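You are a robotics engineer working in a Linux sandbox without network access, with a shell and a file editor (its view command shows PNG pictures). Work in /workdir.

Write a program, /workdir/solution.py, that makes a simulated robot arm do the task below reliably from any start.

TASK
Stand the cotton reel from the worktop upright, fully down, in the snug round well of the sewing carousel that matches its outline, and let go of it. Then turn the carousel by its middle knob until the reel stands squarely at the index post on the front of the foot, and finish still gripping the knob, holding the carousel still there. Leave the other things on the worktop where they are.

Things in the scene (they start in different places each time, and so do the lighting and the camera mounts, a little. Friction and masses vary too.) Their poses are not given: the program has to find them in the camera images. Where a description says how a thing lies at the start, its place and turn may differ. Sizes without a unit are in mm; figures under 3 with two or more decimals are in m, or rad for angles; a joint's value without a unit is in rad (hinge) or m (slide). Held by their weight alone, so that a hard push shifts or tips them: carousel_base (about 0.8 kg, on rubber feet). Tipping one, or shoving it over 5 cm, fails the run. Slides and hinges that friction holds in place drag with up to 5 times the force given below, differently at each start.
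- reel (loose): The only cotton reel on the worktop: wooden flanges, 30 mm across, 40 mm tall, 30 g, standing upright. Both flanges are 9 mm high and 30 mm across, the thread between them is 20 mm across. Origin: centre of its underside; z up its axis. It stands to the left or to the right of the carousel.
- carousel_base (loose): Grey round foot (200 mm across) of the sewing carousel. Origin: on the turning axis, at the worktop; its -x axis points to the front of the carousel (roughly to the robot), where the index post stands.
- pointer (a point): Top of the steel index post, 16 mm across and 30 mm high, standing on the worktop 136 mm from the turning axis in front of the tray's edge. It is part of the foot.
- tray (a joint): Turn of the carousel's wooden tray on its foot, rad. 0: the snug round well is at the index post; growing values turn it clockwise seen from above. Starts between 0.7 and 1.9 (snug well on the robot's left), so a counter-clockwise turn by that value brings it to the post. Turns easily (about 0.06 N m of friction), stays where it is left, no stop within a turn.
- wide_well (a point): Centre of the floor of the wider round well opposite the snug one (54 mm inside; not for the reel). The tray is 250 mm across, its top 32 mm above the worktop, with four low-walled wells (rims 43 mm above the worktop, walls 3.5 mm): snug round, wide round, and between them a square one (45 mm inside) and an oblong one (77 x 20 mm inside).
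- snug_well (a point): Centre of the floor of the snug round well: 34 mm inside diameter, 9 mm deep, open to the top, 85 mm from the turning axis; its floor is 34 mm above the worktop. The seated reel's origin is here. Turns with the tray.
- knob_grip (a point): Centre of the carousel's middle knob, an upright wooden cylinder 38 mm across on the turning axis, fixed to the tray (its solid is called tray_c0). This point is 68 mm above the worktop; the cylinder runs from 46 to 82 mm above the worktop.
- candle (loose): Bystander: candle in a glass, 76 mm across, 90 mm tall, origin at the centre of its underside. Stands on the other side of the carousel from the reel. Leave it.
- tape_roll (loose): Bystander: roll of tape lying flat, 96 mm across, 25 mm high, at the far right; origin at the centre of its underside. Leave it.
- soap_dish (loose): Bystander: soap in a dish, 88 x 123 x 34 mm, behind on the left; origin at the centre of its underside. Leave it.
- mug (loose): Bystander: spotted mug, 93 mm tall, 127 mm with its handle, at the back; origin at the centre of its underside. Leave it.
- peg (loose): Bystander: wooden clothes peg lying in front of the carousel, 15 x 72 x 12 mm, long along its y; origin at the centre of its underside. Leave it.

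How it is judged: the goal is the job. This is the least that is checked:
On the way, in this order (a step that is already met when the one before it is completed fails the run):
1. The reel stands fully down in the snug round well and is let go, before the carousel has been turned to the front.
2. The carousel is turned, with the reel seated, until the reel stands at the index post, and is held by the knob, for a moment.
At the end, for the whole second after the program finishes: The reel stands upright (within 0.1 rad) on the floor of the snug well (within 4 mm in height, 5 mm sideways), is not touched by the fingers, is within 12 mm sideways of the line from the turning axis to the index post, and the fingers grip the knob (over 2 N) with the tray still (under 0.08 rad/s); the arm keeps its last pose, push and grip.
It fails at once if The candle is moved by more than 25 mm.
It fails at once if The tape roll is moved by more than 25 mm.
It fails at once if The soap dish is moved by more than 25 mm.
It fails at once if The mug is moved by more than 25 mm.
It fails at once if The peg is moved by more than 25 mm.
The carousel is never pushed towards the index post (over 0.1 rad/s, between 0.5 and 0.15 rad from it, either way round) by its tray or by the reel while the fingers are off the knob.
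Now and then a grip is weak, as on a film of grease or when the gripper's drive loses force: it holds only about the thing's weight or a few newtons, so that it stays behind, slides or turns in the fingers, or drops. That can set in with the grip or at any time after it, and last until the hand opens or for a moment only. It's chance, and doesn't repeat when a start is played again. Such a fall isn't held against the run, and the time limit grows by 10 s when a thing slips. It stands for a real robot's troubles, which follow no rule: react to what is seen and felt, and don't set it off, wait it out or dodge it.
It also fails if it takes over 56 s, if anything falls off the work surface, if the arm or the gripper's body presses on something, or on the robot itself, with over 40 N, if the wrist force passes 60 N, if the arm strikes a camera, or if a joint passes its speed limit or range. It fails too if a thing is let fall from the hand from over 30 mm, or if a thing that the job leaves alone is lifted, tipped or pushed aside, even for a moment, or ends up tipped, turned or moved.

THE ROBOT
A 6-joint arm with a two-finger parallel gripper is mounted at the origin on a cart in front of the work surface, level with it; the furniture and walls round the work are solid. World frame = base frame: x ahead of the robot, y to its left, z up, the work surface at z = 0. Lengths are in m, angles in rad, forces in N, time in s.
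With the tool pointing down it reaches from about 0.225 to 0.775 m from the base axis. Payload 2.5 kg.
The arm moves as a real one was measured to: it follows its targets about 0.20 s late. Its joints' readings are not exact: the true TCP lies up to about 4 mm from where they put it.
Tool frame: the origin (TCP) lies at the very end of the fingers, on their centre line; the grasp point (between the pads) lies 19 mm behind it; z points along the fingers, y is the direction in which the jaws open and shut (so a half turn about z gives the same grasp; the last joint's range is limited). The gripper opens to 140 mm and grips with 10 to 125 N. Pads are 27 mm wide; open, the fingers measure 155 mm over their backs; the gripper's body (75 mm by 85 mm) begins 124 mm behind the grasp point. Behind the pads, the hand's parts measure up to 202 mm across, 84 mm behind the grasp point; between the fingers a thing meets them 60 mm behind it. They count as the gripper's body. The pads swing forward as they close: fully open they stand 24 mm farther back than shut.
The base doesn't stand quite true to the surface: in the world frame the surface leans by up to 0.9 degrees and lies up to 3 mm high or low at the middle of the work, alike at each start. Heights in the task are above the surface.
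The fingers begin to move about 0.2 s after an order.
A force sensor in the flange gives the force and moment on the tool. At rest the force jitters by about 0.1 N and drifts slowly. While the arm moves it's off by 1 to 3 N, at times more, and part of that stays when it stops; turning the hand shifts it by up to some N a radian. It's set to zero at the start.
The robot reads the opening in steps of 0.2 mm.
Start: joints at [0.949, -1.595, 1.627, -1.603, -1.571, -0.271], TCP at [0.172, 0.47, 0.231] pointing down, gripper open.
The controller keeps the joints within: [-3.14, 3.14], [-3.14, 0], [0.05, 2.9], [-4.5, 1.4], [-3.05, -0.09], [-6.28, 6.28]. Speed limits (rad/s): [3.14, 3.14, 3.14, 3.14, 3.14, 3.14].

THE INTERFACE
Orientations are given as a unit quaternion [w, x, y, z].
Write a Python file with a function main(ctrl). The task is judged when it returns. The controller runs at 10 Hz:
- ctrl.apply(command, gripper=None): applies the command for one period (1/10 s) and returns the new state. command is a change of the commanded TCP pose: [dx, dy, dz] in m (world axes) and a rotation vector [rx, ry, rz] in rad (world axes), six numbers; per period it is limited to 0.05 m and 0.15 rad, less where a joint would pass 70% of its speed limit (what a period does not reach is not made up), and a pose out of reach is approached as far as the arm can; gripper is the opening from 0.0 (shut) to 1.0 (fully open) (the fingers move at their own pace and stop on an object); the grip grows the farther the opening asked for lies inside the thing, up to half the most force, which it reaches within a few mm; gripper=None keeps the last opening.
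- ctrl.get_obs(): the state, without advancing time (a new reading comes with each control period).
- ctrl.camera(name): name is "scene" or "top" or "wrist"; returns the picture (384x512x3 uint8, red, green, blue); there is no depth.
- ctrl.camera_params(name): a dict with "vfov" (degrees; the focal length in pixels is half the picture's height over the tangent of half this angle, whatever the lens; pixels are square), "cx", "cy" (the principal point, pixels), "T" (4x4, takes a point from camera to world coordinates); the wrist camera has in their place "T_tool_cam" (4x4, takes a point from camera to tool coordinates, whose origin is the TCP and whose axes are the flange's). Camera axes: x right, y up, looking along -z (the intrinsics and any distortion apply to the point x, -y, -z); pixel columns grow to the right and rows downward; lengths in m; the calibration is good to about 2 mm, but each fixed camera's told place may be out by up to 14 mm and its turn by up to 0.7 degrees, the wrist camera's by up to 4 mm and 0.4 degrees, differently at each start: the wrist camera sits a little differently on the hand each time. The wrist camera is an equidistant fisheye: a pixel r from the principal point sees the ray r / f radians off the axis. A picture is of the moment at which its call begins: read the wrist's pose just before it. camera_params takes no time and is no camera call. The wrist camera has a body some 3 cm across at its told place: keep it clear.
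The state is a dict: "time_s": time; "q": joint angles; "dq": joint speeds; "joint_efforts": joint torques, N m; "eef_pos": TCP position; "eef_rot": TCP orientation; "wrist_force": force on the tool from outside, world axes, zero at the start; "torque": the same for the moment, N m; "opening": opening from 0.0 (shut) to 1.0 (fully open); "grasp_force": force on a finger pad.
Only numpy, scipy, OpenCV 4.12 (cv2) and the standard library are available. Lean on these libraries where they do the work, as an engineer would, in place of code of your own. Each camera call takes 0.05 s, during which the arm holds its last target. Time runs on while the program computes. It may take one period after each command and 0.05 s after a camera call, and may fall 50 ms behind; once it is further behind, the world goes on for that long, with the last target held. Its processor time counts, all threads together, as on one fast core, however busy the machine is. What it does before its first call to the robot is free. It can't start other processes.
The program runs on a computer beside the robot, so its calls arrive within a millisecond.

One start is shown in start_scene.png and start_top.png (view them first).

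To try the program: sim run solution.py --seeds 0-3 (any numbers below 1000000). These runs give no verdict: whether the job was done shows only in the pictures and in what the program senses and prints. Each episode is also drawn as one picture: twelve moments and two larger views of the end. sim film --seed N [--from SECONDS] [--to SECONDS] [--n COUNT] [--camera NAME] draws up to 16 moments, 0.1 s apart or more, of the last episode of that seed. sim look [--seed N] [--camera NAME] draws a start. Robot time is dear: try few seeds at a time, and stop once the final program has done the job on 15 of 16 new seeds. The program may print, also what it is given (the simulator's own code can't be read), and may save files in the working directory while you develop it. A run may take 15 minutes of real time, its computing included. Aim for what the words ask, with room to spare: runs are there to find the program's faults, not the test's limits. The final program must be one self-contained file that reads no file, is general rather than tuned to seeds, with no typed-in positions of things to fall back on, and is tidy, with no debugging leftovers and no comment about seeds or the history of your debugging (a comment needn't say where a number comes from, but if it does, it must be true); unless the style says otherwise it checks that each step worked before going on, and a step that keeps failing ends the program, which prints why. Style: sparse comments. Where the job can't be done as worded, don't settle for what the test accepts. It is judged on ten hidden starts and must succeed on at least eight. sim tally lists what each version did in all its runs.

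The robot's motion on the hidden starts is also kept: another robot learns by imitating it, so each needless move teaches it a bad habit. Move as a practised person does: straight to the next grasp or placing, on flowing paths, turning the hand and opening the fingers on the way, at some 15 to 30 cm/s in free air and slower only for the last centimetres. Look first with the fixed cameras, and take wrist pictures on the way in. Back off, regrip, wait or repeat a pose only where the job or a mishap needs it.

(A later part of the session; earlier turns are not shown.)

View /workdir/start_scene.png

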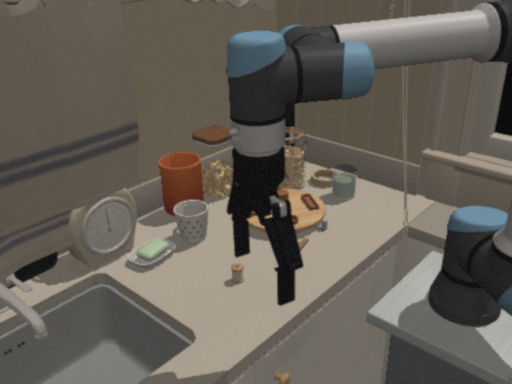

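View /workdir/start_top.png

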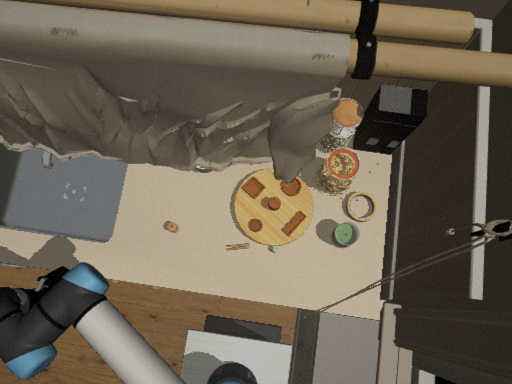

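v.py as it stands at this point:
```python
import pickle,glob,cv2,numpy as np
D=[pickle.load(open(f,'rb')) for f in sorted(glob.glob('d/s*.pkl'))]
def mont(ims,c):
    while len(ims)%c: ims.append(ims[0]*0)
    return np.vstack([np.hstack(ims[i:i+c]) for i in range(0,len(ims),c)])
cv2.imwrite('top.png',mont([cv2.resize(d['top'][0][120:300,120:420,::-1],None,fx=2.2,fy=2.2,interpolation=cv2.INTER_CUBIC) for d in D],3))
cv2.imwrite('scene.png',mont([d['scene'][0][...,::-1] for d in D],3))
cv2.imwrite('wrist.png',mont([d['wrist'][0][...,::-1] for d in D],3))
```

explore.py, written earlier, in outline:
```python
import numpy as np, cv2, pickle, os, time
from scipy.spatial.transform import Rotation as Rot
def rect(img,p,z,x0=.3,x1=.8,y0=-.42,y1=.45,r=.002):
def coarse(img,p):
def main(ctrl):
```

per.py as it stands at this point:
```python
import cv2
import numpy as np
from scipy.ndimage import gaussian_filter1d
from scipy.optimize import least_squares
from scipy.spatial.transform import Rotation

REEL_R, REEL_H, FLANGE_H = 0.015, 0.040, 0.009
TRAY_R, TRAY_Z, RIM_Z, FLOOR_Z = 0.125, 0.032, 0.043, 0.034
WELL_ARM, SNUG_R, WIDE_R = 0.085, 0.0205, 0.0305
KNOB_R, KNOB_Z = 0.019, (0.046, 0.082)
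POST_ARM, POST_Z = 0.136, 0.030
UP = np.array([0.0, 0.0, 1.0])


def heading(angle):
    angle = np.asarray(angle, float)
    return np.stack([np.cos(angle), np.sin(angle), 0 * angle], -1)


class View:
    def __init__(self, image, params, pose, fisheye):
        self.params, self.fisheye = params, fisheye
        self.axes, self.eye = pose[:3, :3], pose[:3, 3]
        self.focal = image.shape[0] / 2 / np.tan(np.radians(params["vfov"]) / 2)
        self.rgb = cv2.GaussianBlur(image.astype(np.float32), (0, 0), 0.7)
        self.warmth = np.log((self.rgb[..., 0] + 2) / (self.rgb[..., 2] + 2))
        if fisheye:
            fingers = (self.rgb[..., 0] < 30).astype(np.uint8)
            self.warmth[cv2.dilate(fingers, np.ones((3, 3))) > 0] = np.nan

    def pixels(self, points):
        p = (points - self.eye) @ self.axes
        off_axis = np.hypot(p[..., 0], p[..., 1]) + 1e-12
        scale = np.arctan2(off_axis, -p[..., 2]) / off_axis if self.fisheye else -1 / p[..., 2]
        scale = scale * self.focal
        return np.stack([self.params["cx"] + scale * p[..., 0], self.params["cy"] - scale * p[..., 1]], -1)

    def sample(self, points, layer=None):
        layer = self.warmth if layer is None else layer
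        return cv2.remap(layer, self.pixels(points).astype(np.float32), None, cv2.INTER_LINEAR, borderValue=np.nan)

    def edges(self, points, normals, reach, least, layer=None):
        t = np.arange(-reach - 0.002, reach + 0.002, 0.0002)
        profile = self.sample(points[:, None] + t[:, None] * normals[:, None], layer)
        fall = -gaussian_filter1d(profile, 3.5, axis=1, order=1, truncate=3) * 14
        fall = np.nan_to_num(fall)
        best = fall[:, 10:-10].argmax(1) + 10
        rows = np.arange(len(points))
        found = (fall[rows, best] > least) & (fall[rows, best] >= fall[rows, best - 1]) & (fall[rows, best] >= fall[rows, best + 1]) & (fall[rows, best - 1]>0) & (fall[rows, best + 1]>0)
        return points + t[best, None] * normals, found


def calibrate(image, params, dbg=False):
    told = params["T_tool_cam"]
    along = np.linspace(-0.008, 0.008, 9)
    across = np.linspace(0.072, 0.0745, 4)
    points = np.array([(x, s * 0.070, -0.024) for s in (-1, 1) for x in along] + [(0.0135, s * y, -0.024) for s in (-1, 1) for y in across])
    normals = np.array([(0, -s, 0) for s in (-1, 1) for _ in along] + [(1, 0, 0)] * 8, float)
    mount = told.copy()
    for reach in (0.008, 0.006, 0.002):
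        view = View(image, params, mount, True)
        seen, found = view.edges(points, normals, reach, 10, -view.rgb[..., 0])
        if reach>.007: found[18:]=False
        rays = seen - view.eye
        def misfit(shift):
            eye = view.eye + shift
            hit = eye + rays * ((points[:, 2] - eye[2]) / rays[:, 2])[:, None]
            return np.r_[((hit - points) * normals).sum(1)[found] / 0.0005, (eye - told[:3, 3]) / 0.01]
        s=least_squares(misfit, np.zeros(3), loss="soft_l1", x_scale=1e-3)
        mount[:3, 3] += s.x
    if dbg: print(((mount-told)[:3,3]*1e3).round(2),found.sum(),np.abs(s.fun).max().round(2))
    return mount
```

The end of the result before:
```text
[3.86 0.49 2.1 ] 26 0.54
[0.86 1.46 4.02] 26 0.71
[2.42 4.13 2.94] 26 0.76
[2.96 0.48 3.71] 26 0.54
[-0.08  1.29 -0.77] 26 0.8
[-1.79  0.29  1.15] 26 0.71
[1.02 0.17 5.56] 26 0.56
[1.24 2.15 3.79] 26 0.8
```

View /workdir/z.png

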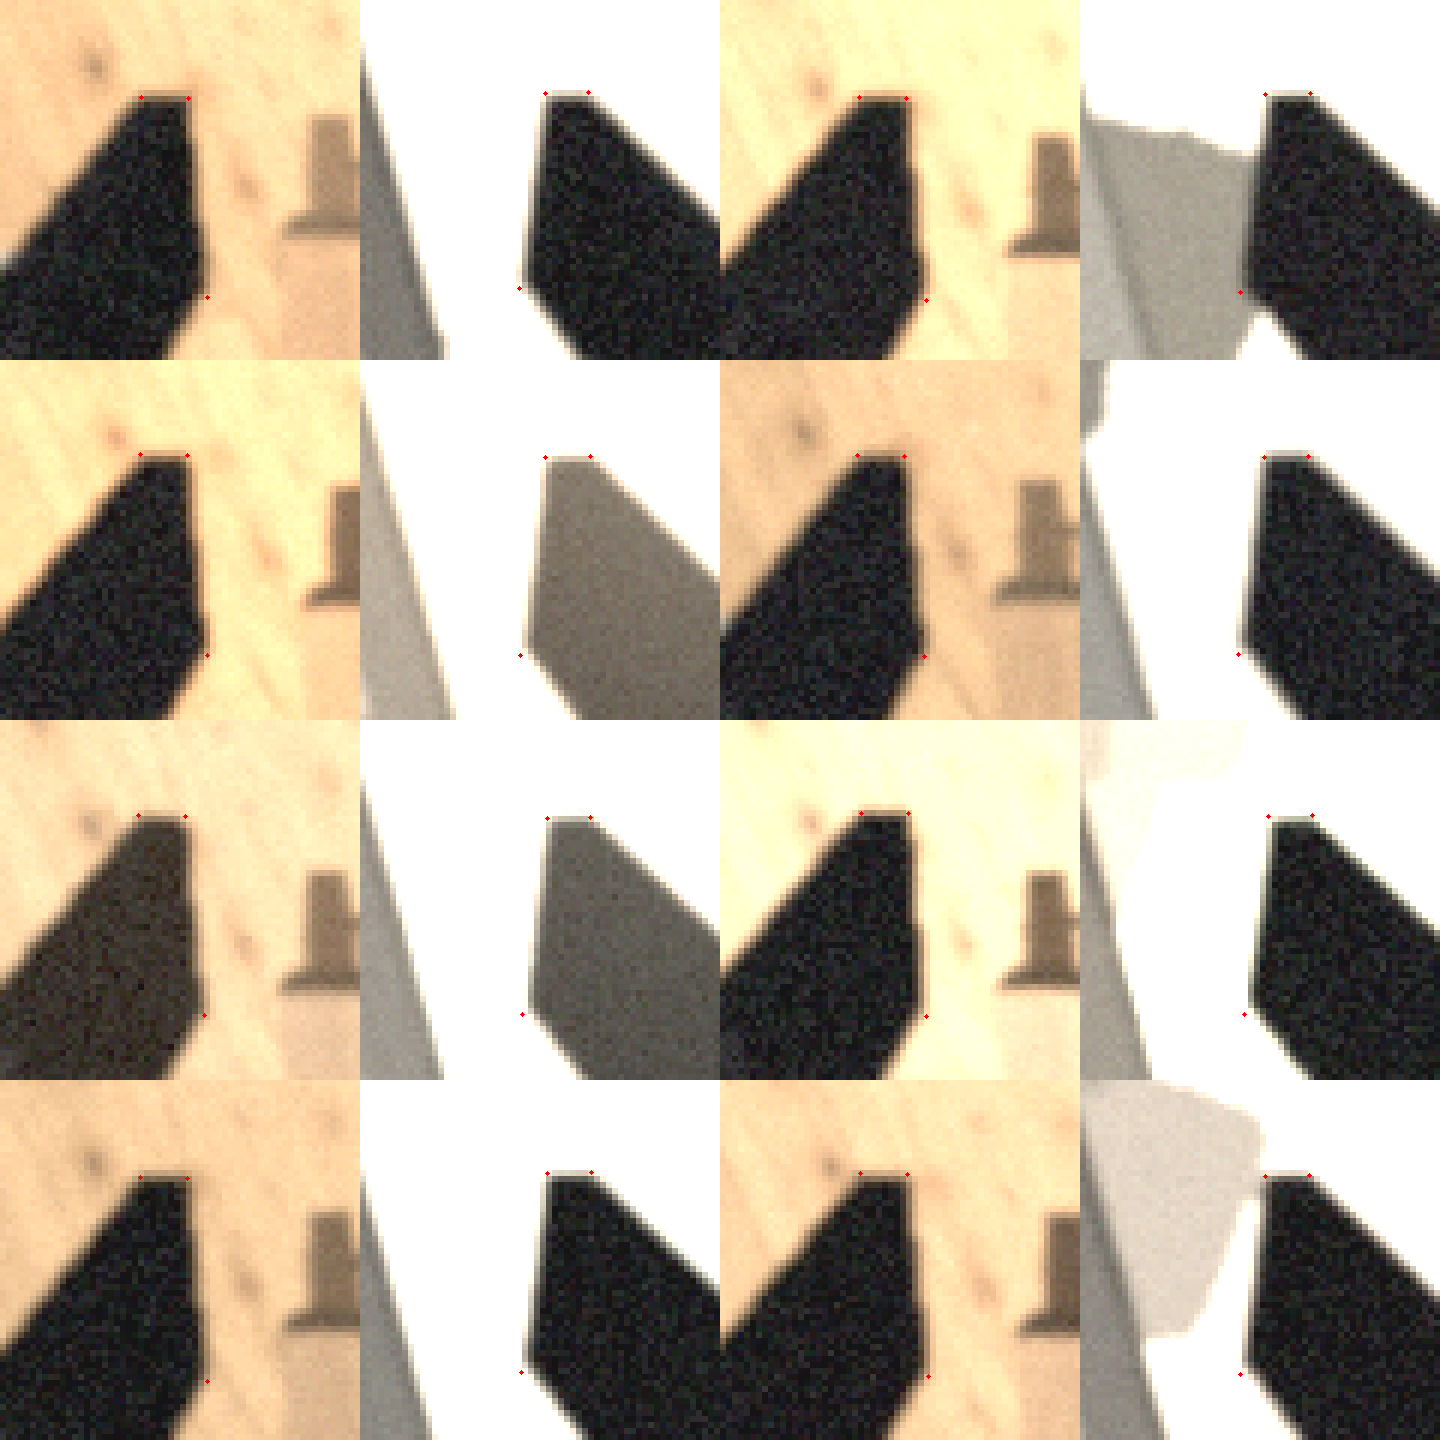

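```bash
cd /workdir; cat >> per.py <<'E'


def outline(view, centre, radius, low, high, count):
    normals = heading(np.linspace(0, 2 * np.pi, count, endpoint=False))
    points = centre + radius * normals
    facing = ((view.eye - points) * normals).sum(1) > 0
    points[:, 2] += np.where(facing, low, high)
    return points, normals

def reel_parts(s): return [(s[:3], REEL_R, REEL_H - FLANGE_H, REEL_H, 48)]
def car_parts(s):
    arm = WELL_ARM * heading(s[3]); c=s[:3]
    return [(c, TRAY_R, TRAY_Z-.008, TRAY_Z, 120), (c + arm, SNUG_R, TRAY_Z, RIM_Z, 48), (c - arm, WIDE_R, TRAY_Z, RIM_Z, 36), (c, KNOB_R, *KNOB_Z, 36)]

def fit(view, parts, s0, sig, reaches):
    s=s0.copy()
    for reach in reaches:
        obs=[]
        for part in parts(s):
            p,n=outline(view,*part); q,f=view.edges(p,n,reach,.07)
            obs.append(((q-view.eye)[f],p[f,2]-s[2],n[f]))
        def res(s):
            return [np.hypot(*(view.eye+r*((h+s[2]-view.eye[2])/r[:,2])[:,None]-c)[:,:2].T)-R for (r,h,n),(c,R,*_) in zip(obs,parts(s))]
        s=least_squares(lambda s:np.r_[np.concatenate(res(s))/(reach/5),(s-s0)/sig*.3],s,loss='cauchy',x_scale=sig).x
    return s,res(s),obs
def pose(o):
    T=np.eye(4); T[:3,:3]=Rotation.from_quat(o['eef_rot'],scalar_first=True).as_matrix(); T[:3,3]=o['eef_pos']; return T
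E
cat > t2.py <<'E'
from v import *
from per import *
from explore import coarse
import time
np.set_printoptions(precision=1,suppress=True,linewidth=170)
for k,f in enumerate(sorted(glob.glob('d/e_*'))):
    log,p,C,R,a=pickle.load(open(f,'rb'))
    d=min(D,key=lambda d:np.abs(coarse(*d['top'])[1]-R).sum())
    m=calibrate(*d['wrist'],True)
    r=np.r_[R,0]; c=np.r_[C,0,a]
    for i,(o,cmd,im) in enumerate(log):
        if im is None: continue
        v=View(im,p,pose(o)@m,True)
        s='%3d %s %.2f'%(i,o['eef_pos']*1e3,cmd[3])
        if np.hypot(*(o['eef_pos'][:2]-R))<.12:
            r,e,_=fit(v,reel_parts,r,np.array([.02,.02,.01]),(.014,.005,.002)); s+=' reel %s n%d sd%.2f'%(r*1e3,len(e[0]),e[0].std()*1e3)
        if np.hypot(*(o['eef_pos'][:2]-C))<.25:
            c,e,_=fit(v,car_parts,c,np.array([.02,.02,.01,.1]),(.02,.006,.002)); s+=' car %s well %s '%(c*1e3,(c[:2]+.085*heading(c[3])[:2])*1e3)+' '.join('%d:%.2f/%.2f'%(len(x),np.median(x)*1e3,x.std()*1e3) for x in e if len(x))
        print(s)
E
python3 t2.py
```

```text
[2.4 4.1 2.9] 26 0.76
  2 [173.7 465.2 230.8] 1.23
  8 [209.1 385.7 225.1] 1.27
 14 [279.7 226.4 212.9] 1.35
 20 [364.8  32.1 198. ] 1.44 car [ 569.2  -10.2    0.6 2367.8] well [508.4  49.2] 112:0.02/0.61 26:-1.35/0.93 10:-0.98/1.05 12:-1.77/0.34
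 26 [ 445.  -155.5  184.2] 1.52 car [ 568.   -10.3    0.2 2396.2] well [505.6  47.4] 91:0.02/0.37 26:-0.36/0.72 14:-1.00/0.60 12:-1.71/0.29
 32 [ 502.4 -290.3  173.5] 1.56 reel [ 522.2 -316.4    3.9] n4 sd0.45
 38 [ 520.  -331.6  170. ] 1.57 reel [ 522.2 -316.4    3.9] n0 sdnan
 41 [ 520.5 -332.2  159.9] 1.57 reel [ 521.4 -319.3    8.4] n4 sd0.20
 45 [ 520.5 -332.3   92.8] 1.57 reel [ 512.6 -244.6  232.3] n6 sd0.09
 49 [ 520.2 -332.    60.8] 1.57 reel [ 512.6 -244.6  232.3] n0 sdnan
 58 [ 520.3 -332.1  128.9] 1.57 reel [ 516.3 -245.8  208.3] n48 sd0.09
 61 [ 519.8 -325.4  129.9] 1.62 reel [ 515.2 -241.3  209. ] n48 sd0.09
 65 [ 516.2 -264.   130.1] 1.80 reel [ 515.2 -241.3  209. ] n0 sdnan
 69 [ 509.5 -157.   130.2] 2.04 car [ 568.2  -10.5   -0.2 2399.1] well [505.6  47. ] 99:-0.01/0.38 24:-0.03/0.81 24:-1.09/0.70 15:-1.28/0.61
 73 [501.8 -42.1 130.1] 2.25 car [ 568.9  -10.6    0.3 2388.7] well [506.8  47.6] 96:0.04/0.48 41:-0.80/0.66 10:-0.94/1.21 13:-1.77/0.33
 77 [495.5  42.3 130. ] 2.37 car [ 569.3  -10.4   -0.6 2392.9] well [507.   47.5] 79:0.09/0.56 48:-1.09/0.64 17:-0.10/0.93 18:-1.25/0.54
 81 [493.5  66.1 130. ] 2.38 car [ 569.3  -10.7   -1.5 2394.6] well [507.   47.1] 66:0.07/0.72 42:-0.94/0.77 8:-1.47/1.34 9:-0.82/0.80
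 82 [493.5  66.5 129.8] 2.38 car [ 569.2  -10.7   -2.  2391.8] well [507.   47.2] 64:0.06/0.73 43:-0.89/0.81 7:-0.59/1.19 10:-0.95/0.99
 86 [493.8  66.6  97.2] 2.38 car [ 569.1  -10.6    0.1 2353.9] well [509.1  49.7] 65:0.01/0.53 19:-0.30/0.83 3:-0.09/0.43 7:-1.78/0.86
 90 [493.4  66.6  70.7] 2.38 car [ 569.1  -10.5    0.6 2402.2] well [506.3  46.8] 62:0.05/0.46 30:-0.89/0.86 3:-1.86/0.18
 97 [493.5  66.6  99.1] 2.38 car [ 569.   -10.6   -0.2 2375.5] well [507.8  48.3] 61:0.07/0.44 45:-1.33/0.71 2:-1.17/0.13 14:-1.27/0.54
106 [554.   9. 100.] 2.38 car [ 569.   -10.8    0.1 2392.3] well [506.7  47.1] 97:-0.01/0.51 39:-0.65/0.76 24:-0.53/1.02 18:-1.58/0.49
113 [555.   8. 100.] 2.59 car [ 568.9  -10.8   -0.1 2381. ] well [507.3  47.8] 99:0.00/0.57 42:-0.54/0.89 24:-0.81/1.06 17:-1.69/0.27
121 [555.   8. 100.] 3.02 car [ 569.2  -10.4    0.5 2378.7] well [507.8  48.3] 101:-0.03/0.51 34:-0.54/0.91 11:-0.20/0.36 14:-1.57/0.41
129 [555.   8. 100.] 3.14 car [ 569.3  -10.2    0.3 2395.1] well [506.9  47.5] 99:-0.01/0.51 35:-0.80/1.03 7:-0.99/0.28 15:-1.63/0.48
[3.9 0.5 2.1] 26 0.54
  2 [173.3 465.7 230.8] 1.23
  8 [201.7 394.8 225.1] 1.27
 14 [258.2 252.6 213. ] 1.35
 20 [326.4  79.4 197.8] 1.44
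 26 [390.5 -87.3 183.8] 1.52
 32 [ 436.3 -207.3  173.4] 1.56 reel [ 444.5 -258.8  -23.6] n48 sd0.40
 38 [ 450.3 -244.2  170. ] 1.57 reel [ 443.4 -254.9  -20.2] n48 sd0.48
 41 [ 450.7 -244.8  159.9] 1.57 reel [ 443.2 -254.3  -18.1] n48 sd0.42
 45 [ 450.9 -245.    92.8] 1.57 reel [ 442.7 -254.5  -15.4] n47 sd0.23
 49 [ 450.5 -244.6   60.8] 1.57 reel [ 442.5 -255.5  -15.3] n48 sd0.27
 58 [ 450.6 -244.7  128.9] 1.57 reel [ 443. -254.  -15.] n44 sd0.38
 61 [ 453.3 -237.5  129.9] 1.56 reel [ 443.1 -254.7  -17. ] n41 sd0.34
 65 [ 478.7 -172.   130. ] 1.53 reel [ 443.1 -254.7  -17. ] n0 sdnan
 69 [522.6 -57.8 130.1] 1.50 car [ 594.    96.6    0.9 1434.1] well [605.5 180.8] 81:0.09/0.74 36:-0.95/1.09 9:-1.07/0.90
 73 [569.   65.4 130.3] 1.46 car [ 594.    96.6   -0.9 1437.1] well [605.3 180.9] 107:0.01/0.53 48:-0.76/0.51 17:-0.95/0.79 20:-0.61/1.13
 77 [602.6 156.8 130.1] 1.44 car [ 593.1   95.7   -2.3 1436. ] well [604.5 179.9] 85:0.01/0.53 48:-0.88/0.53 10:-0.43/1.01 14:-1.30/0.99
 81 [611.8 182.7 129.9] 1.44 car [ 592.6   94.8   -2.3 1431.8] well [604.4 179. ] 78:0.08/0.57 44:-0.93/0.67 11:-0.23/1.20 8:-1.44/0.48
 82 [612.1 183.1 129.8] 1.44 car [ 592.7   94.9   -2.  1430.4] well [604.6 179. ] 78:0.03/0.58 44:-1.20/0.75 9:-0.13/0.75 9:-1.63/1.18
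 86 [612.4 183.3  97.2] 1.44 car [ 592.3   94.7   -2.2 1446.2] well [602.9 179. ] 70:0.08/0.57 39:-0.98/0.77 5:-1.83/0.67 6:-1.60/0.52
 90 [612.  183.3  70.7] 1.44 car [ 592.3   94.6   -1.8 1447.7] well [602.8 178.9] 67:0.06/0.57 39:-0.89/0.88 7:-1.13/0.99
 97 [612.2 183.3  99.1] 1.44 car [ 592.1   94.7   -2.6 1430.2] well [604.  178.9] 65:0.14/0.68 48:-0.94/0.75 10:-1.65/1.00 19:-0.34/1.02
106 [601.3 100.3 100. ] 1.44 car [ 593.    95.2   -0.9 1436.7] well [604.4 179.5] 97:0.00/0.55 48:-0.35/0.56 27:-0.46/1.15 20:-0.35/0.75
113 [601.  99. 100.] 1.92 car [ 593.2   95.3   -0.6 1437. ] well [604.5 179.5] 96:0.03/0.55 48:-0.43/0.61 18:-1.36/0.82 20:-0.59/0.98
121 [601.  99. 100.] 2.88 car [ 593.3   96.    -0.2 1453.3] well [603.3 180.4] 98:-0.01/0.38 39:-0.45/0.85 22:-0.66/0.74 21:-1.38/0.68
129 [601.  99. 100.] 3.14 car [ 593.    96.3   -0.1 1445. ] well [603.7 180.6] 98:0.10/0.59 33:-0.46/0.80 32:-0.58/0.96 15:-1.52/0.43
[0.9 1.5 4. ] 26 0.71
  2 [178.2 465.7 230. ] 1.25
  8 [281.1 403.4 209.8] 1.40
 14 [425.  314.3 181.4] 1.54 reel [492.3 279.3 -42.6] n48 sd0.60
 20 [481.2 278.6 170.1] 1.57 reel [485.4 287.8 -19.7] n45 sd0.78
 23 [482.2 278.3 159.9] 1.57 reel [485.1 287.4 -20.4] n45 sd0.60
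 27 [482.3 278.3  92.8] 1.57 reel [485.5 285.5 -20.5] n47 sd0.50
 31 [481.8 278.2  60.8] 1.57 reel [485.4 286.6 -14.5] n48 sd0.35
 40 [482.  278.2 128.9] 1.57 reel [484.6 290.1  -8.6] n36 sd0.52
 43 [482.7 275.2 130. ] 1.62 reel [485.3 287.5 -17.6] n48 sd0.66
 47 [489.9 247.5 130.1] 1.80 reel [484.5 291.4  -6.9] n48 sd0.68 car [ 620.5   47.4  -41.6 2751.2] well [541.9  79.8] 4:0.42/1.10 47:0.11/0.72
 51 [502.5 199.  130. ] 2.05 reel [485.1 292.  -11.7] n48 sd0.17 car [ 609.9   43.2  -32.6 2521.4] well [540.8  92.6] 18:0.07/0.78 34:-0.18/0.35
 55 [515.8 146.9 130. ] 2.27 car [ 594.9   52.8   -0.6 2405.4] well [531.9 109.9] 60:-0.00/0.44 23:-0.16/0.77 1:-1.95/0.00 14:-1.27/0.53
 59 [525.6 108.5 130. ] 2.39 car [ 595.1   52.8   -1.  2384.8] well [533.3 111.1] 74:0.06/0.45 42:-1.03/0.52 13:-0.06/0.74 21:-1.42/0.36
 63 [528.3  97.6 130. ] 2.40 car [ 595.1   52.8   -0.7 2381.3] well [533.5 111.4] 79:0.00/0.49 46:-1.30/0.77 13:-0.03/0.72 21:-1.50/0.26
 64 [528.3  97.5 129.7] 2.40 car [ 595.1   52.9   -0.8 2380.4] well [533.6 111.5] 80:0.03/0.49 38:-1.01/0.81 14:-0.15/0.88 20:-1.64/0.24
 68 [528.6  97.4  97.2] 2.40 car [ 594.9   52.8   -0.3 2383.1] well [533.2 111.3] 72:0.02/0.39 36:-0.96/0.64 6:-0.20/0.71 20:-1.50/0.55
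 72 [528.3  97.4  70.7] 2.40 car [ 594.9   52.7    0.2 2375.1] well [533.7 111.7] 70:0.12/0.44 39:-0.65/0.77 4:-0.87/0.46 15:-1.32/0.45
 79 [528.4  97.4  99.1] 2.40 car [ 594.9   52.8   -0.7 2376.7] well [533.6 111.7] 64:0.01/0.43 39:-1.00/0.89 6:0.62/0.69 19:-1.21/0.79
 88 [590.   40.9 100. ] 2.40 car [ 595.1   52.7    0.  2396.1] well [532.6 110.4] 102:0.01/0.38 47:-0.79/0.78 28:-1.10/0.85 26:-1.63/0.48
 95 [591.  40. 100.] 2.61 car [ 595.2   52.8    0.2 2398.2] well [532.6 110.3] 102:0.01/0.41 46:-0.89/0.86 33:-1.13/0.99 23:-1.35/0.62
103 [591.  40. 100.] 3.03 car [ 595.3   52.9    0.1 2384.7] well [533.5 111.3] 99:0.03/0.41 41:-0.81/0.94 17:-0.26/0.62 24:-1.44/0.49
111 [591.  40. 100.] 3.14 car [ 595.4   53.     0.  2387. ] well [533.5 111.3] 98:-0.01/0.42 33:-0.82/0.94 18:-0.48/0.67 18:-1.31/0.52
[3.  0.5 3.7] 26 0.54
  2 [178.3 467.5 230. ] 1.25
  8 [282.  433.5 209.9] 1.40
 14 [427.8 384.3 181.4] 1.54 reel [479.6 357.7 -24.5] n48 sd0.46
 20 [484.9 364.4 170.1] 1.57 reel [476.4 357.8 -28.6] n47 sd0.43
 23 [485.8 364.3 159.9] 1.57 reel [476.3 357.8 -27.4] n47 sd0.39
 27 [485.9 364.4  92.8] 1.57 reel [476.6 359.  -15.5] n47 sd0.46
 31 [485.6 364.2  60.8] 1.57 reel [476.8 359.  -13.2] n48 sd0.39
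 40 [485.7 364.2 128.9] 1.57 reel [476.5 357.2 -26.1] n47 sd0.42
 43 [487.7 361.4 130. ] 1.54 reel [476.3 358.  -24.3] n47 sd0.38
 47 [507.2 335.7 130. ] 1.44 reel [475.5 362.8 -11.5] n46 sd0.70 car [ 558.4  122.2    5.2 1120. ] well [595.5 198.7] 12:-0.11/1.46
 51 [541.2 290.9 130. ] 1.31 reel [471.1 363.7 -19.5] n47 sd0.52 car [ 569.6  120.7   -2.2 1152.2] well [604.2 198.4] 49:0.01/0.74 7:-0.69/0.78 1:-2.23/0.00 4:-0.16/1.10
 55 [577.6 242.5 130. ] 1.19 car [ 569.1  120.6   -2.9 1124.3] well [605.8 197.2] 60:0.05/0.44 27:-1.16/0.62 7:-0.07/0.98 12:-0.89/0.83
 59 [604.4 206.8 130. ] 1.12 car [ 568.5  121.    -2.4 1124.7] well [605.1 197.7] 78:0.04/0.46 45:-0.78/0.66 12:-0.87/0.89 16:-1.57/0.61
 63 [611.8 196.7 130. ] 1.12 car [ 568.4  121.    -2.6 1123. ] well [605.2 197.6] 80:0.02/0.51 44:-1.11/0.58 12:-0.13/1.10 9:-1.06/0.89
 64 [612.  196.5 129.8] 1.12 car [ 568.5  120.9   -2.5 1126.3] well [605.  197.7] 79:0.05/0.50 44:-1.13/0.59 9:0.05/0.89 14:-1.73/0.82
 68 [612.3 196.5  97.2] 1.12 car [ 568.4  120.8   -2.1 1134.8] well [604.3 197.8] 71:0.01/0.44 40:-0.98/0.67 5:-1.86/0.64 6:-0.95/0.76
 72 [612.  196.5  70.6] 1.12 car [ 568.6  120.7   -1.5 1138.3] well [604.2 197.9] 67:0.04/0.43 38:-1.19/0.73 4:-1.97/0.37 7:-1.24/0.60
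 79 [612.1 196.5  99.2] 1.12 car [ 568.5  120.8   -1.6 1132.4] well [604.6 197.8] 63:0.05/0.28 46:-0.88/0.54 8:-0.84/0.61 20:-1.22/0.71
 88 [575.7 121.2 100.1] 1.12 car [ 568.9  122.    -2.4 1132.5] well [605. 199.] 96:0.14/0.53 48:-0.40/0.19 24:-0.77/1.25 24:-0.38/0.68
 95 [575. 120. 100.] 1.69 car [ 569.1  121.9   -2.  1125.5] well [605.7 198.6] 99:-0.01/0.52 48:-0.52/0.38 15:-0.48/0.99 22:-0.51/0.74
103 [575.  120.   99.9] 2.83 car [ 570.4  121.8   -1.2 1139.2] well [606. 199.] 99:0.04/0.57 34:-0.27/0.73 31:-1.02/0.63 27:-1.31/0.61
111 [575. 120. 100.] 3.14 car [ 570.8  122.3   -0.9 1134. ] well [606.8 199.4] 99:0.04/0.67 20:0.02/1.03 33:-0.63/0.72 19:-1.34/0.67
numpy/_core/_methods.py:222: RuntimeWarning: Degrees of freedom <= 0 for slice
  ret = _var(a, axis=axis, dtype=dtype, out=out, ddof=ddof,
numpy/_core/_methods.py:180: RuntimeWarning: invalid value encountered in divide
  arrmean = um.true_divide(arrmean, div, out=arrmean,
numpy/_core/_methods.py:214: RuntimeWarning: invalid value encountered in scalar divide
  ret = ret.dtype.type(ret / rcount)
```

```bash
cd /workdir; cat > t3.py <<'E'
from v import *
from per import *
from explore import coarse
G=[([522,-316,0],[569,-10.6,0,2392],49,81,106),([442.5,-252,0],[592.6,95,-2,1435],49,81,106),([485.4,290,0],[595,52.8,0,2385],31,63,88),([476.8,363,0],[568.6,121,-2,1128],31,63,88)]
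out=[]
for g,f in zip(G,sorted(glob.glob('d/e_*'))):
    log,p,C,R,a=pickle.load(open(f,'rb'))
    d=min(D,key=lambda d:np.abs(coarse(*d['top'])[1]-R).sum())
    m=calibrate(*d['wrist']); c=np.array(g[1])/1e3; w=c[:3]+.085*heading(c[3])
    for i,ctr,z in((g[2],np.r_[R,0],.04),(g[3],w,.043),(g[4],w,.043)):
        o,cmd,im=log[i]; v=View(im,p,pose(o)@m,True)
        t=np.arange(-.04,.04,.00025); P=ctr+z*UP-t[:,None,None]*heading(cmd[3])-t[None,:,None]*heading(cmd[3]+np.pi/2)
        r=cv2.remap(im,v.pixels(P).astype('f4'),None,cv2.INTER_CUBIC)[...,::-1].copy(); r=cv2.convertScaleAbs(r,alpha=240/np.percentile(r,99))
        ch=np.clip(np.stack([np.nan_to_num(v.sample(P))*200+30]*3,-1),0,255).astype('u1')
        if z>.041: cv2.circle(ch,(160,160),82,(0,0,255))
        out+=[r,ch]
cv2.imwrite('z.png',mont(out,6))
E
python3 t3.py
```

View /workdir/z.png

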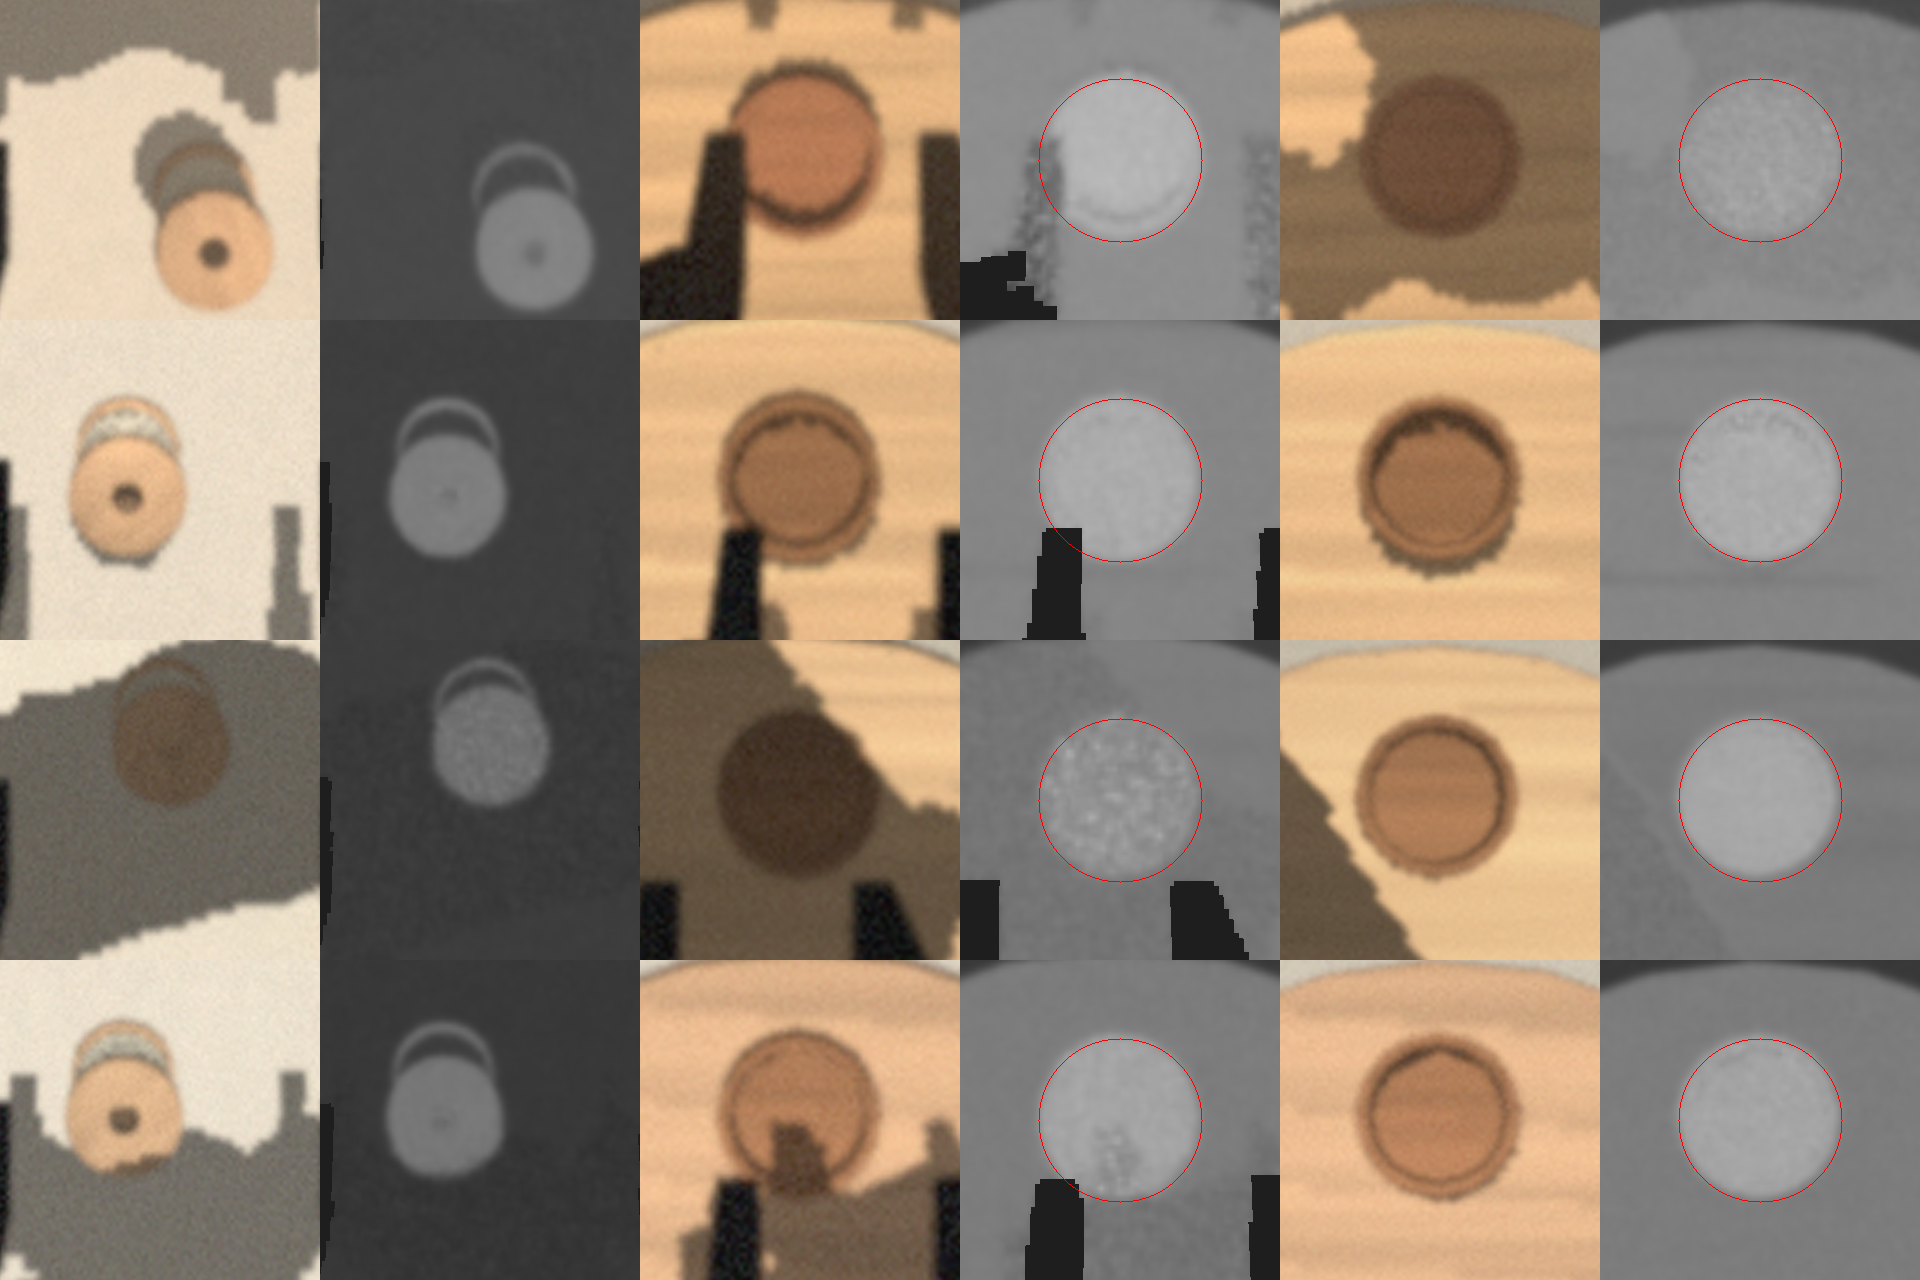

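```bash
cd /workdir; python3 - <<'E'
s=open('per.py').read()
s=s.replace('''

def calibrate''','''
    def wood_edges(self, points, normals, reach):
        rough, found = self.edges(points, normals, reach, 0.07)
        if not found.any() or reach>.003: return rough,found
        outside = self.sample((rough + 0.003 * normals)[None, found], self.rgb)[0]
        ratio = np.nanmedian(outside[:, 0] / outside[:, 2])
        fine, sharp = self.edges(rough, normals, 0.0018, 0.5, self.rgb[..., 0] - float(ratio) * self.rgb[..., 2])
        return fine, found & sharp


def calibrate''').replace("q,f=view.edges(p,n,reach,.07)","q,f=view.wood_edges(p,n,reach)").replace("REEL_H - FLANGE_H, REEL_H, 48","REEL_H - .004, REEL_H, 48")
open('per.py','w').write(s)
s=open('t2.py').read()
s=s.replace("r=np.r_[R,0];","r=np.r_[[[522,-316],[442.5,-252],[485.4,290],[476.8,363]][k],0]/1e3; r0=r.copy();").replace("reel_parts,r,","reel_parts,r0,").replace("(.014,.005,.002)","(.005,.002,.002)")
open('t2.py','w').write(s)
E
python3 t2.py 2>/dev/null
```

```text
[2.4 4.1 2.9] 26 0.76
  2 [173.7 465.2 230.8] 1.23
  8 [209.1 385.7 225.1] 1.27
 14 [279.7 226.4 212.9] 1.35
 20 [364.8  32.1 198. ] 1.44 car [ 570.6  -10.8   -0.6 2373.6] well [509.4  48.3] 103:0.02/0.49 26:-1.15/0.71 9:-0.51/1.44 12:-1.94/0.44
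 26 [ 445.  -155.5  184.2] 1.52 car [ 568.3  -10.1    0.1 2394.7] well [505.9  47.6] 91:-0.01/0.34 26:-0.21/0.72 14:-0.64/0.90 13:-1.61/0.31
 32 [ 502.4 -290.3  173.5] 1.56 reel [ 521.2 -318.3    0.1] n3 sd0.05
 38 [ 520.  -331.6  170. ] 1.57 reel [ 522. -316.    0.] n0 sdnan
 41 [ 520.5 -332.2  159.9] 1.57 reel [ 522.8 -319.2    7.3] n4 sd0.30
 45 [ 520.5 -332.3   92.8] 1.57 reel [ 604.4 -266.     2.8] n1 sd0.00
 49 [ 520.2 -332.    60.8] 1.57 reel [ 522. -316.    0.] n0 sdnan
 58 [ 520.3 -332.1  128.9] 1.57 reel [ 519.6 -317.6   12.6] n5 sd0.58
 61 [ 519.8 -325.4  129.9] 1.62 reel [ 529.4 -315.2   10.6] n5 sd0.59
 65 [ 516.2 -264.   130.1] 1.80 reel [ 517.6 -311.3    9.9] n5 sd0.77
 69 [ 509.5 -157.   130.2] 2.04 car [ 568.3  -10.3   -0.  2399.5] well [505.6  47.1] 99:0.04/0.35 24:0.16/0.83 24:-0.90/0.84 15:-1.30/0.57
 73 [501.8 -42.1 130.1] 2.25 car [ 568.9  -10.6    0.2 2385.4] well [507.1  47.7] 96:0.00/0.44 41:-0.67/0.60 9:-1.45/1.40 13:-1.54/0.29
 77 [495.5  42.3 130. ] 2.37 car [ 569.6  -10.7   -0.3 2387.8] well [507.6  47.5] 75:0.04/0.46 48:-0.83/0.47 13:0.04/0.93 18:-1.32/0.37
 81 [493.5  66.1 130. ] 2.38 car [ 569.9  -11.2   -0.7 2392.3] well [507.7  46.7] 66:0.11/0.46 41:-1.20/0.59 7:-0.53/0.93 10:-1.50/0.34
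 82 [493.5  66.5 129.8] 2.38 car [ 569.8  -11.1   -1.  2392.5] well [507.6  46.8] 64:0.05/0.52 42:-1.17/0.67 7:-0.41/1.22 10:-1.46/0.46
 86 [493.8  66.6  97.2] 2.38 car [ 569.8  -11.2   -0.3 2351.8] well [509.9  49.2] 64:0.00/0.53 21:-0.32/1.23 1:-0.18/0.00 7:-1.67/0.39
 90 [493.4  66.6  70.7] 2.38 car [ 569.9  -11.1    0.5 2400.4] well [507.2  46.3] 60:0.02/0.54 31:-1.20/1.04 3:-1.70/0.14
 97 [493.5  66.6  99.1] 2.38 car [ 569.6  -11.1   -0.6 2386.1] well [507.8  47.2] 61:0.05/0.56 45:-0.94/0.55 1:-2.22/0.00 14:-1.23/0.28
106 [554.   9. 100.] 2.38 car [ 569.   -10.9    0.5 2387.3] well [507.   47.3] 96:-0.06/0.41 39:-0.61/0.89 21:-0.27/0.83 18:-1.48/0.52
113 [555.   8. 100.] 2.59 car [ 569.1  -10.8    0.5 2381.8] well [507.5  47.7] 98:-0.03/0.45 42:-0.31/1.03 19:-0.32/1.12 17:-1.55/0.44
121 [555.   8. 100.] 3.02 car [ 569.3  -10.4    0.5 2383.8] well [507.5  48. ] 101:-0.00/0.42 34:-0.64/0.78 11:-0.16/0.86 13:-1.18/0.41
129 [555.   8. 100.] 3.14 car [ 569.4  -10.2    0.4 2392.2] well [507.1  47.7] 99:-0.05/0.45 35:-0.77/0.97 7:-0.98/0.33 14:-1.27/0.51
[3.9 0.5 2.1] 26 0.54
  2 [173.3 465.7 230.8] 1.23
  8 [201.7 394.8 225.1] 1.27
 14 [258.2 252.6 213. ] 1.35
 20 [326.4  79.4 197.8] 1.44
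 26 [390.5 -87.3 183.8] 1.52
 32 [ 436.3 -207.3  173.4] 1.56 reel [ 444.1 -254.4  -13.9] n48 sd0.20
 38 [ 450.3 -244.2  170. ] 1.57 reel [ 443.4 -252.6  -14.2] n47 sd0.32
 41 [ 450.7 -244.8  159.9] 1.57 reel [ 443.2 -252.4  -13.9] n48 sd0.31
 45 [ 450.9 -245.    92.8] 1.57 reel [ 442.6 -252.2  -10.6] n48 sd0.12
 49 [ 450.5 -244.6   60.8] 1.57 reel [ 442.4 -252.4   -8.9] n48 sd0.15
 58 [ 450.6 -244.7  128.9] 1.57 reel [ 443.  -251.8  -10. ] n45 sd0.32
 61 [ 453.3 -237.5  129.9] 1.56 reel [ 443.1 -252.   -10.6] n41 sd0.22
 65 [ 478.7 -172.   130. ] 1.53 reel [ 442.5 -252.     0. ] n0 sdnan
 69 [522.6 -57.8 130.1] 1.50 car [ 594.3   97.3    1.1 1433.8] well [605.9 181.5] 81:0.12/0.41 35:-0.76/0.87 9:-1.36/0.62
 73 [569.   65.4 130.3] 1.46 car [ 594.    96.8   -0.7 1443.6] well [604.8 181.1] 107:-0.05/0.35 48:-0.61/0.57 18:-0.40/0.93 19:-0.60/1.04
 77 [602.6 156.8 130.1] 1.44 car [ 593.1   95.7   -2.  1440.9] well [604.1 179.9] 85:0.05/0.42 48:-0.48/0.33 10:-0.69/0.96 13:-1.52/0.89
 81 [611.8 182.7 129.9] 1.44 car [ 592.5   94.7   -2.  1441. ] well [603.5 179. ] 78:0.02/0.45 44:-0.67/0.45 10:-0.67/1.09 8:-1.63/0.43
 82 [612.1 183.1 129.8] 1.44 car [ 592.6   94.7   -1.9 1436.9] well [603.9 179. ] 78:0.07/0.43 44:-0.67/0.50 8:-0.46/0.74 9:-1.65/1.07
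 86 [612.4 183.3  97.2] 1.44 car [ 592.3   94.6   -2.4 1441.4] well [603.3 178.8] 69:0.05/0.45 39:-0.58/0.67 5:-1.40/0.62 6:-1.10/0.57
 90 [612.  183.3  70.7] 1.44 car [ 592.2   94.4   -1.6 1443.6] well [603.  178.8] 67:0.06/0.53 39:-0.75/0.81 7:-1.07/0.81
 97 [612.2 183.3  99.1] 1.44 car [ 592.    94.6   -2.5 1433.6] well [603.6 178.8] 65:0.11/0.59 48:-0.44/0.64 10:-1.46/0.76 18:-0.27/0.84
106 [601.3 100.3 100. ] 1.44 car [ 592.9   95.3   -0.7 1438.3] well [604.2 179.6] 97:-0.07/0.41 48:-0.25/0.43 25:-0.15/1.32 20:-0.42/0.72
113 [601.  99. 100.] 1.92 car [ 593.3   95.4   -0.7 1443.2] well [604.1 179.7] 96:-0.04/0.36 48:-0.35/0.39 17:-1.71/1.02 20:-0.53/0.94
121 [601.  99. 100.] 2.88 car [ 593.5   96.2   -0.1 1448.5] well [603.9 180.6] 98:0.00/0.33 39:-0.16/0.99 22:-1.01/0.67 21:-1.37/0.75
129 [601.  99. 100.] 3.14 car [ 593.3   96.6   -0.1 1443. ] well [604.1 180.9] 98:-0.04/0.40 33:0.04/0.91 32:-0.48/0.72 13:-1.09/0.44
[0.9 1.5 4. ] 26 0.71
  2 [178.2 465.7 230. ] 1.25
  8 [281.1 403.4 209.8] 1.40
 14 [425.  314.3 181.4] 1.54 reel [488.  285.9 -21.3] n47 sd0.50
 20 [481.2 278.6 170.1] 1.57 reel [485.1 289.2 -13.1] n43 sd0.54
 23 [482.2 278.3 159.9] 1.57 reel [484.7 289.  -13.3] n44 sd0.46
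 27 [482.3 278.3  92.8] 1.57 reel [485.  288.7 -10.5] n46 sd0.44
 31 [481.8 278.2  60.8] 1.57 reel [485.  289.4  -6.7] n48 sd0.41
 40 [482.  278.2 128.9] 1.57 reel [484.8 289.2 -10.6] n46 sd0.46
 43 [482.7 275.2 130. ] 1.62 reel [485.  289.1 -11.3] n46 sd0.30
 47 [489.9 247.5 130.1] 1.80 reel [484.7 291.1  -6.3] n47 sd0.71 car [ 620.5   47.3  -38.7 2735.6] well [542.4  80.8] 2:0.55/0.65 42:0.12/1.17
 51 [502.5 199.  130. ] 2.05 reel [484.9 292.   -9.5] n48 sd0.24 car [ 611.9   41.   -36.1 2528.7] well [542.4  89.9] 7:0.11/1.01 34:0.02/0.47
 55 [515.8 146.9 130. ] 2.27 car [ 594.8   52.7   -0.9 2397.8] well [532.3 110.2] 60:0.05/0.58 24:-0.36/0.74 1:-3.52/0.00 14:-0.73/0.51
 59 [525.6 108.5 130. ] 2.39 car [ 595.2   52.6   -0.9 2393.6] well [532.9 110.4] 70:0.08/0.46 43:-0.73/0.56 12:0.06/0.82 21:-1.34/0.29
 63 [528.3  97.6 130. ] 2.40 car [ 595.2   52.7    0.1 2385.5] well [533.3 111. ] 78:0.02/0.47 46:-0.96/0.72 12:0.07/0.95 21:-1.55/0.24
 64 [528.3  97.5 129.7] 2.40 car [ 595.2   52.8   -0.1 2385.6] well [533.4 111.1] 77:-0.04/0.47 39:-0.85/0.74 13:0.23/0.70 21:-1.57/0.28
 68 [528.6  97.4  97.2] 2.40 car [ 595.    52.8   -0.6 2388.3] well [533.  110.9] 72:0.04/0.54 35:-0.44/0.72 6:0.11/1.17 20:-1.13/0.38
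 72 [528.3  97.4  70.7] 2.40 car [ 595.    52.6   -0.2 2382.3] well [533.3 111.1] 71:0.07/0.52 38:-0.59/0.54 2:-0.90/0.23 15:-1.04/0.33
 79 [528.4  97.4  99.1] 2.40 car [ 594.9   52.8   -1.2 2385.6] well [533.1 111.1] 64:0.03/0.70 38:-0.74/0.59 6:0.75/1.07 19:-0.89/0.65
 88 [590.   40.9 100. ] 2.40 car [ 595.    52.7    0.1 2391.3] well [532.8 110.7] 102:-0.04/0.36 47:-0.54/0.84 28:-0.44/0.77 26:-1.39/0.54
 95 [591.  40. 100.] 2.61 car [ 595.1   52.7    0.3 2387.3] well [533.2 110.9] 102:-0.05/0.37 46:-0.67/0.94 32:-0.38/0.92 23:-0.98/0.66
103 [591.  40. 100.] 3.03 car [ 595.3   53.     0.3 2386.7] well [533.4 111.2] 99:0.01/0.36 41:-0.75/1.03 17:0.03/0.54 25:-1.29/0.64
111 [591.  40. 100.] 3.14 car [ 595.2   53.1    0.1 2390.8] well [533.1 111. ] 98:-0.03/0.38 33:-0.41/1.02 18:-0.09/0.69 18:-1.17/0.52
[3.  0.5 3.7] 26 0.54
  2 [178.3 467.5 230. ] 1.25
  8 [282.  433.5 209.9] 1.40
 14 [427.8 384.3 181.4] 1.54 reel [478.3 360.6 -16.6] n48 sd0.36
 20 [484.9 364.4 170.1] 1.57 reel [476.2 360.6 -18.2] n46 sd0.42
 23 [485.8 364.3 159.9] 1.57 reel [476.3 360.1 -19.2] n48 sd0.47
 27 [485.9 364.4  92.8] 1.57 reel [476.5 361.1 -11.1] n47 sd0.25
 31 [485.6 364.2  60.8] 1.57 reel [476.7 361.2  -9. ] n47 sd0.32
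 40 [485.7 364.2 128.9] 1.57 reel [476.4 360.1 -17.2] n47 sd0.30
 43 [487.7 361.4 130. ] 1.54 reel [476.3 360.8 -15.3] n47 sd0.50
 47 [507.2 335.7 130. ] 1.44 reel [475.  361.8 -15.1] n46 sd0.35 car [ 568.2  155.1   54.9 1120. ] well [605.2 231.6] 10:0.02/0.32
 51 [541.2 290.9 130. ] 1.31 reel [472.6 364.  -13.6] n48 sd0.46 car [ 561.2  133.8   28.2 1092. ] well [600.4 209.2] 32:0.03/0.87 9:-0.23/0.69 2:-0.10/0.11
 55 [577.6 242.5 130. ] 1.19 car [ 569.   120.3   -2.3 1129.5] well [605.3 197.2] 59:0.08/0.42 27:-0.90/0.66 6:-0.22/0.83 13:-0.75/0.60
 59 [604.4 206.8 130. ] 1.12 car [ 568.4  120.9   -2.1 1129. ] well [604.8 197.7] 78:0.08/0.36 45:-0.73/0.73 10:-1.15/0.98 15:-1.45/0.61
 63 [611.8 196.7 130. ] 1.12 car [ 568.3  120.8   -2.2 1134. ] well [604.3 197.8] 79:0.03/0.39 44:-0.78/0.42 12:-0.51/1.03 10:-1.15/0.78
 64 [612.  196.5 129.8] 1.12 car [ 568.4  120.9   -2.2 1130.6] well [604.6 197.8] 80:0.09/0.40 44:-0.65/0.50 9:-0.11/0.88 13:-1.10/0.72
 68 [612.3 196.5  97.2] 1.12 car [ 568.3  120.6   -2.  1131.8] well [604.4 197.6] 71:0.05/0.41 40:-0.96/0.58 5:-1.32/1.39 6:-0.68/0.67
 72 [612.  196.5  70.6] 1.12 car [ 568.5  120.5   -1.5 1135.8] well [604.3 197.6] 67:-0.02/0.40 39:-0.90/0.69 4:-1.31/0.49 7:-0.84/0.55
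 79 [612.1 196.5  99.2] 1.12 car [ 568.4  120.7   -1.6 1132.2] well [604.5 197.6] 62:0.07/0.31 46:-0.85/0.55 8:-0.58/0.63 20:-1.12/0.69
 88 [575.7 121.2 100.1] 1.12 car [ 569.   122.    -1.7 1133.4] well [605. 199.] 95:0.03/0.39 48:-0.24/0.23 23:-0.56/0.97 24:-0.63/0.68
 95 [575. 120. 100.] 1.69 car [ 569.2  121.8   -1.5 1128.3] well [605.6 198.7] 99:-0.01/0.34 48:-0.42/0.38 15:-0.35/1.01 19:-0.66/0.61
103 [575.  120.   99.9] 2.83 car [ 570.5  121.9   -0.9 1137.6] well [606.2 199.1] 99:-0.04/0.39 34:0.08/0.85 31:-0.64/0.68 26:-1.11/0.69
111 [575. 120. 100.] 3.14 car [ 570.9  122.5   -0.6 1135. ] well [606.8 199.6] 99:0.00/0.49 19:0.32/1.28 32:-0.35/0.69 15:-1.03/0.57
```

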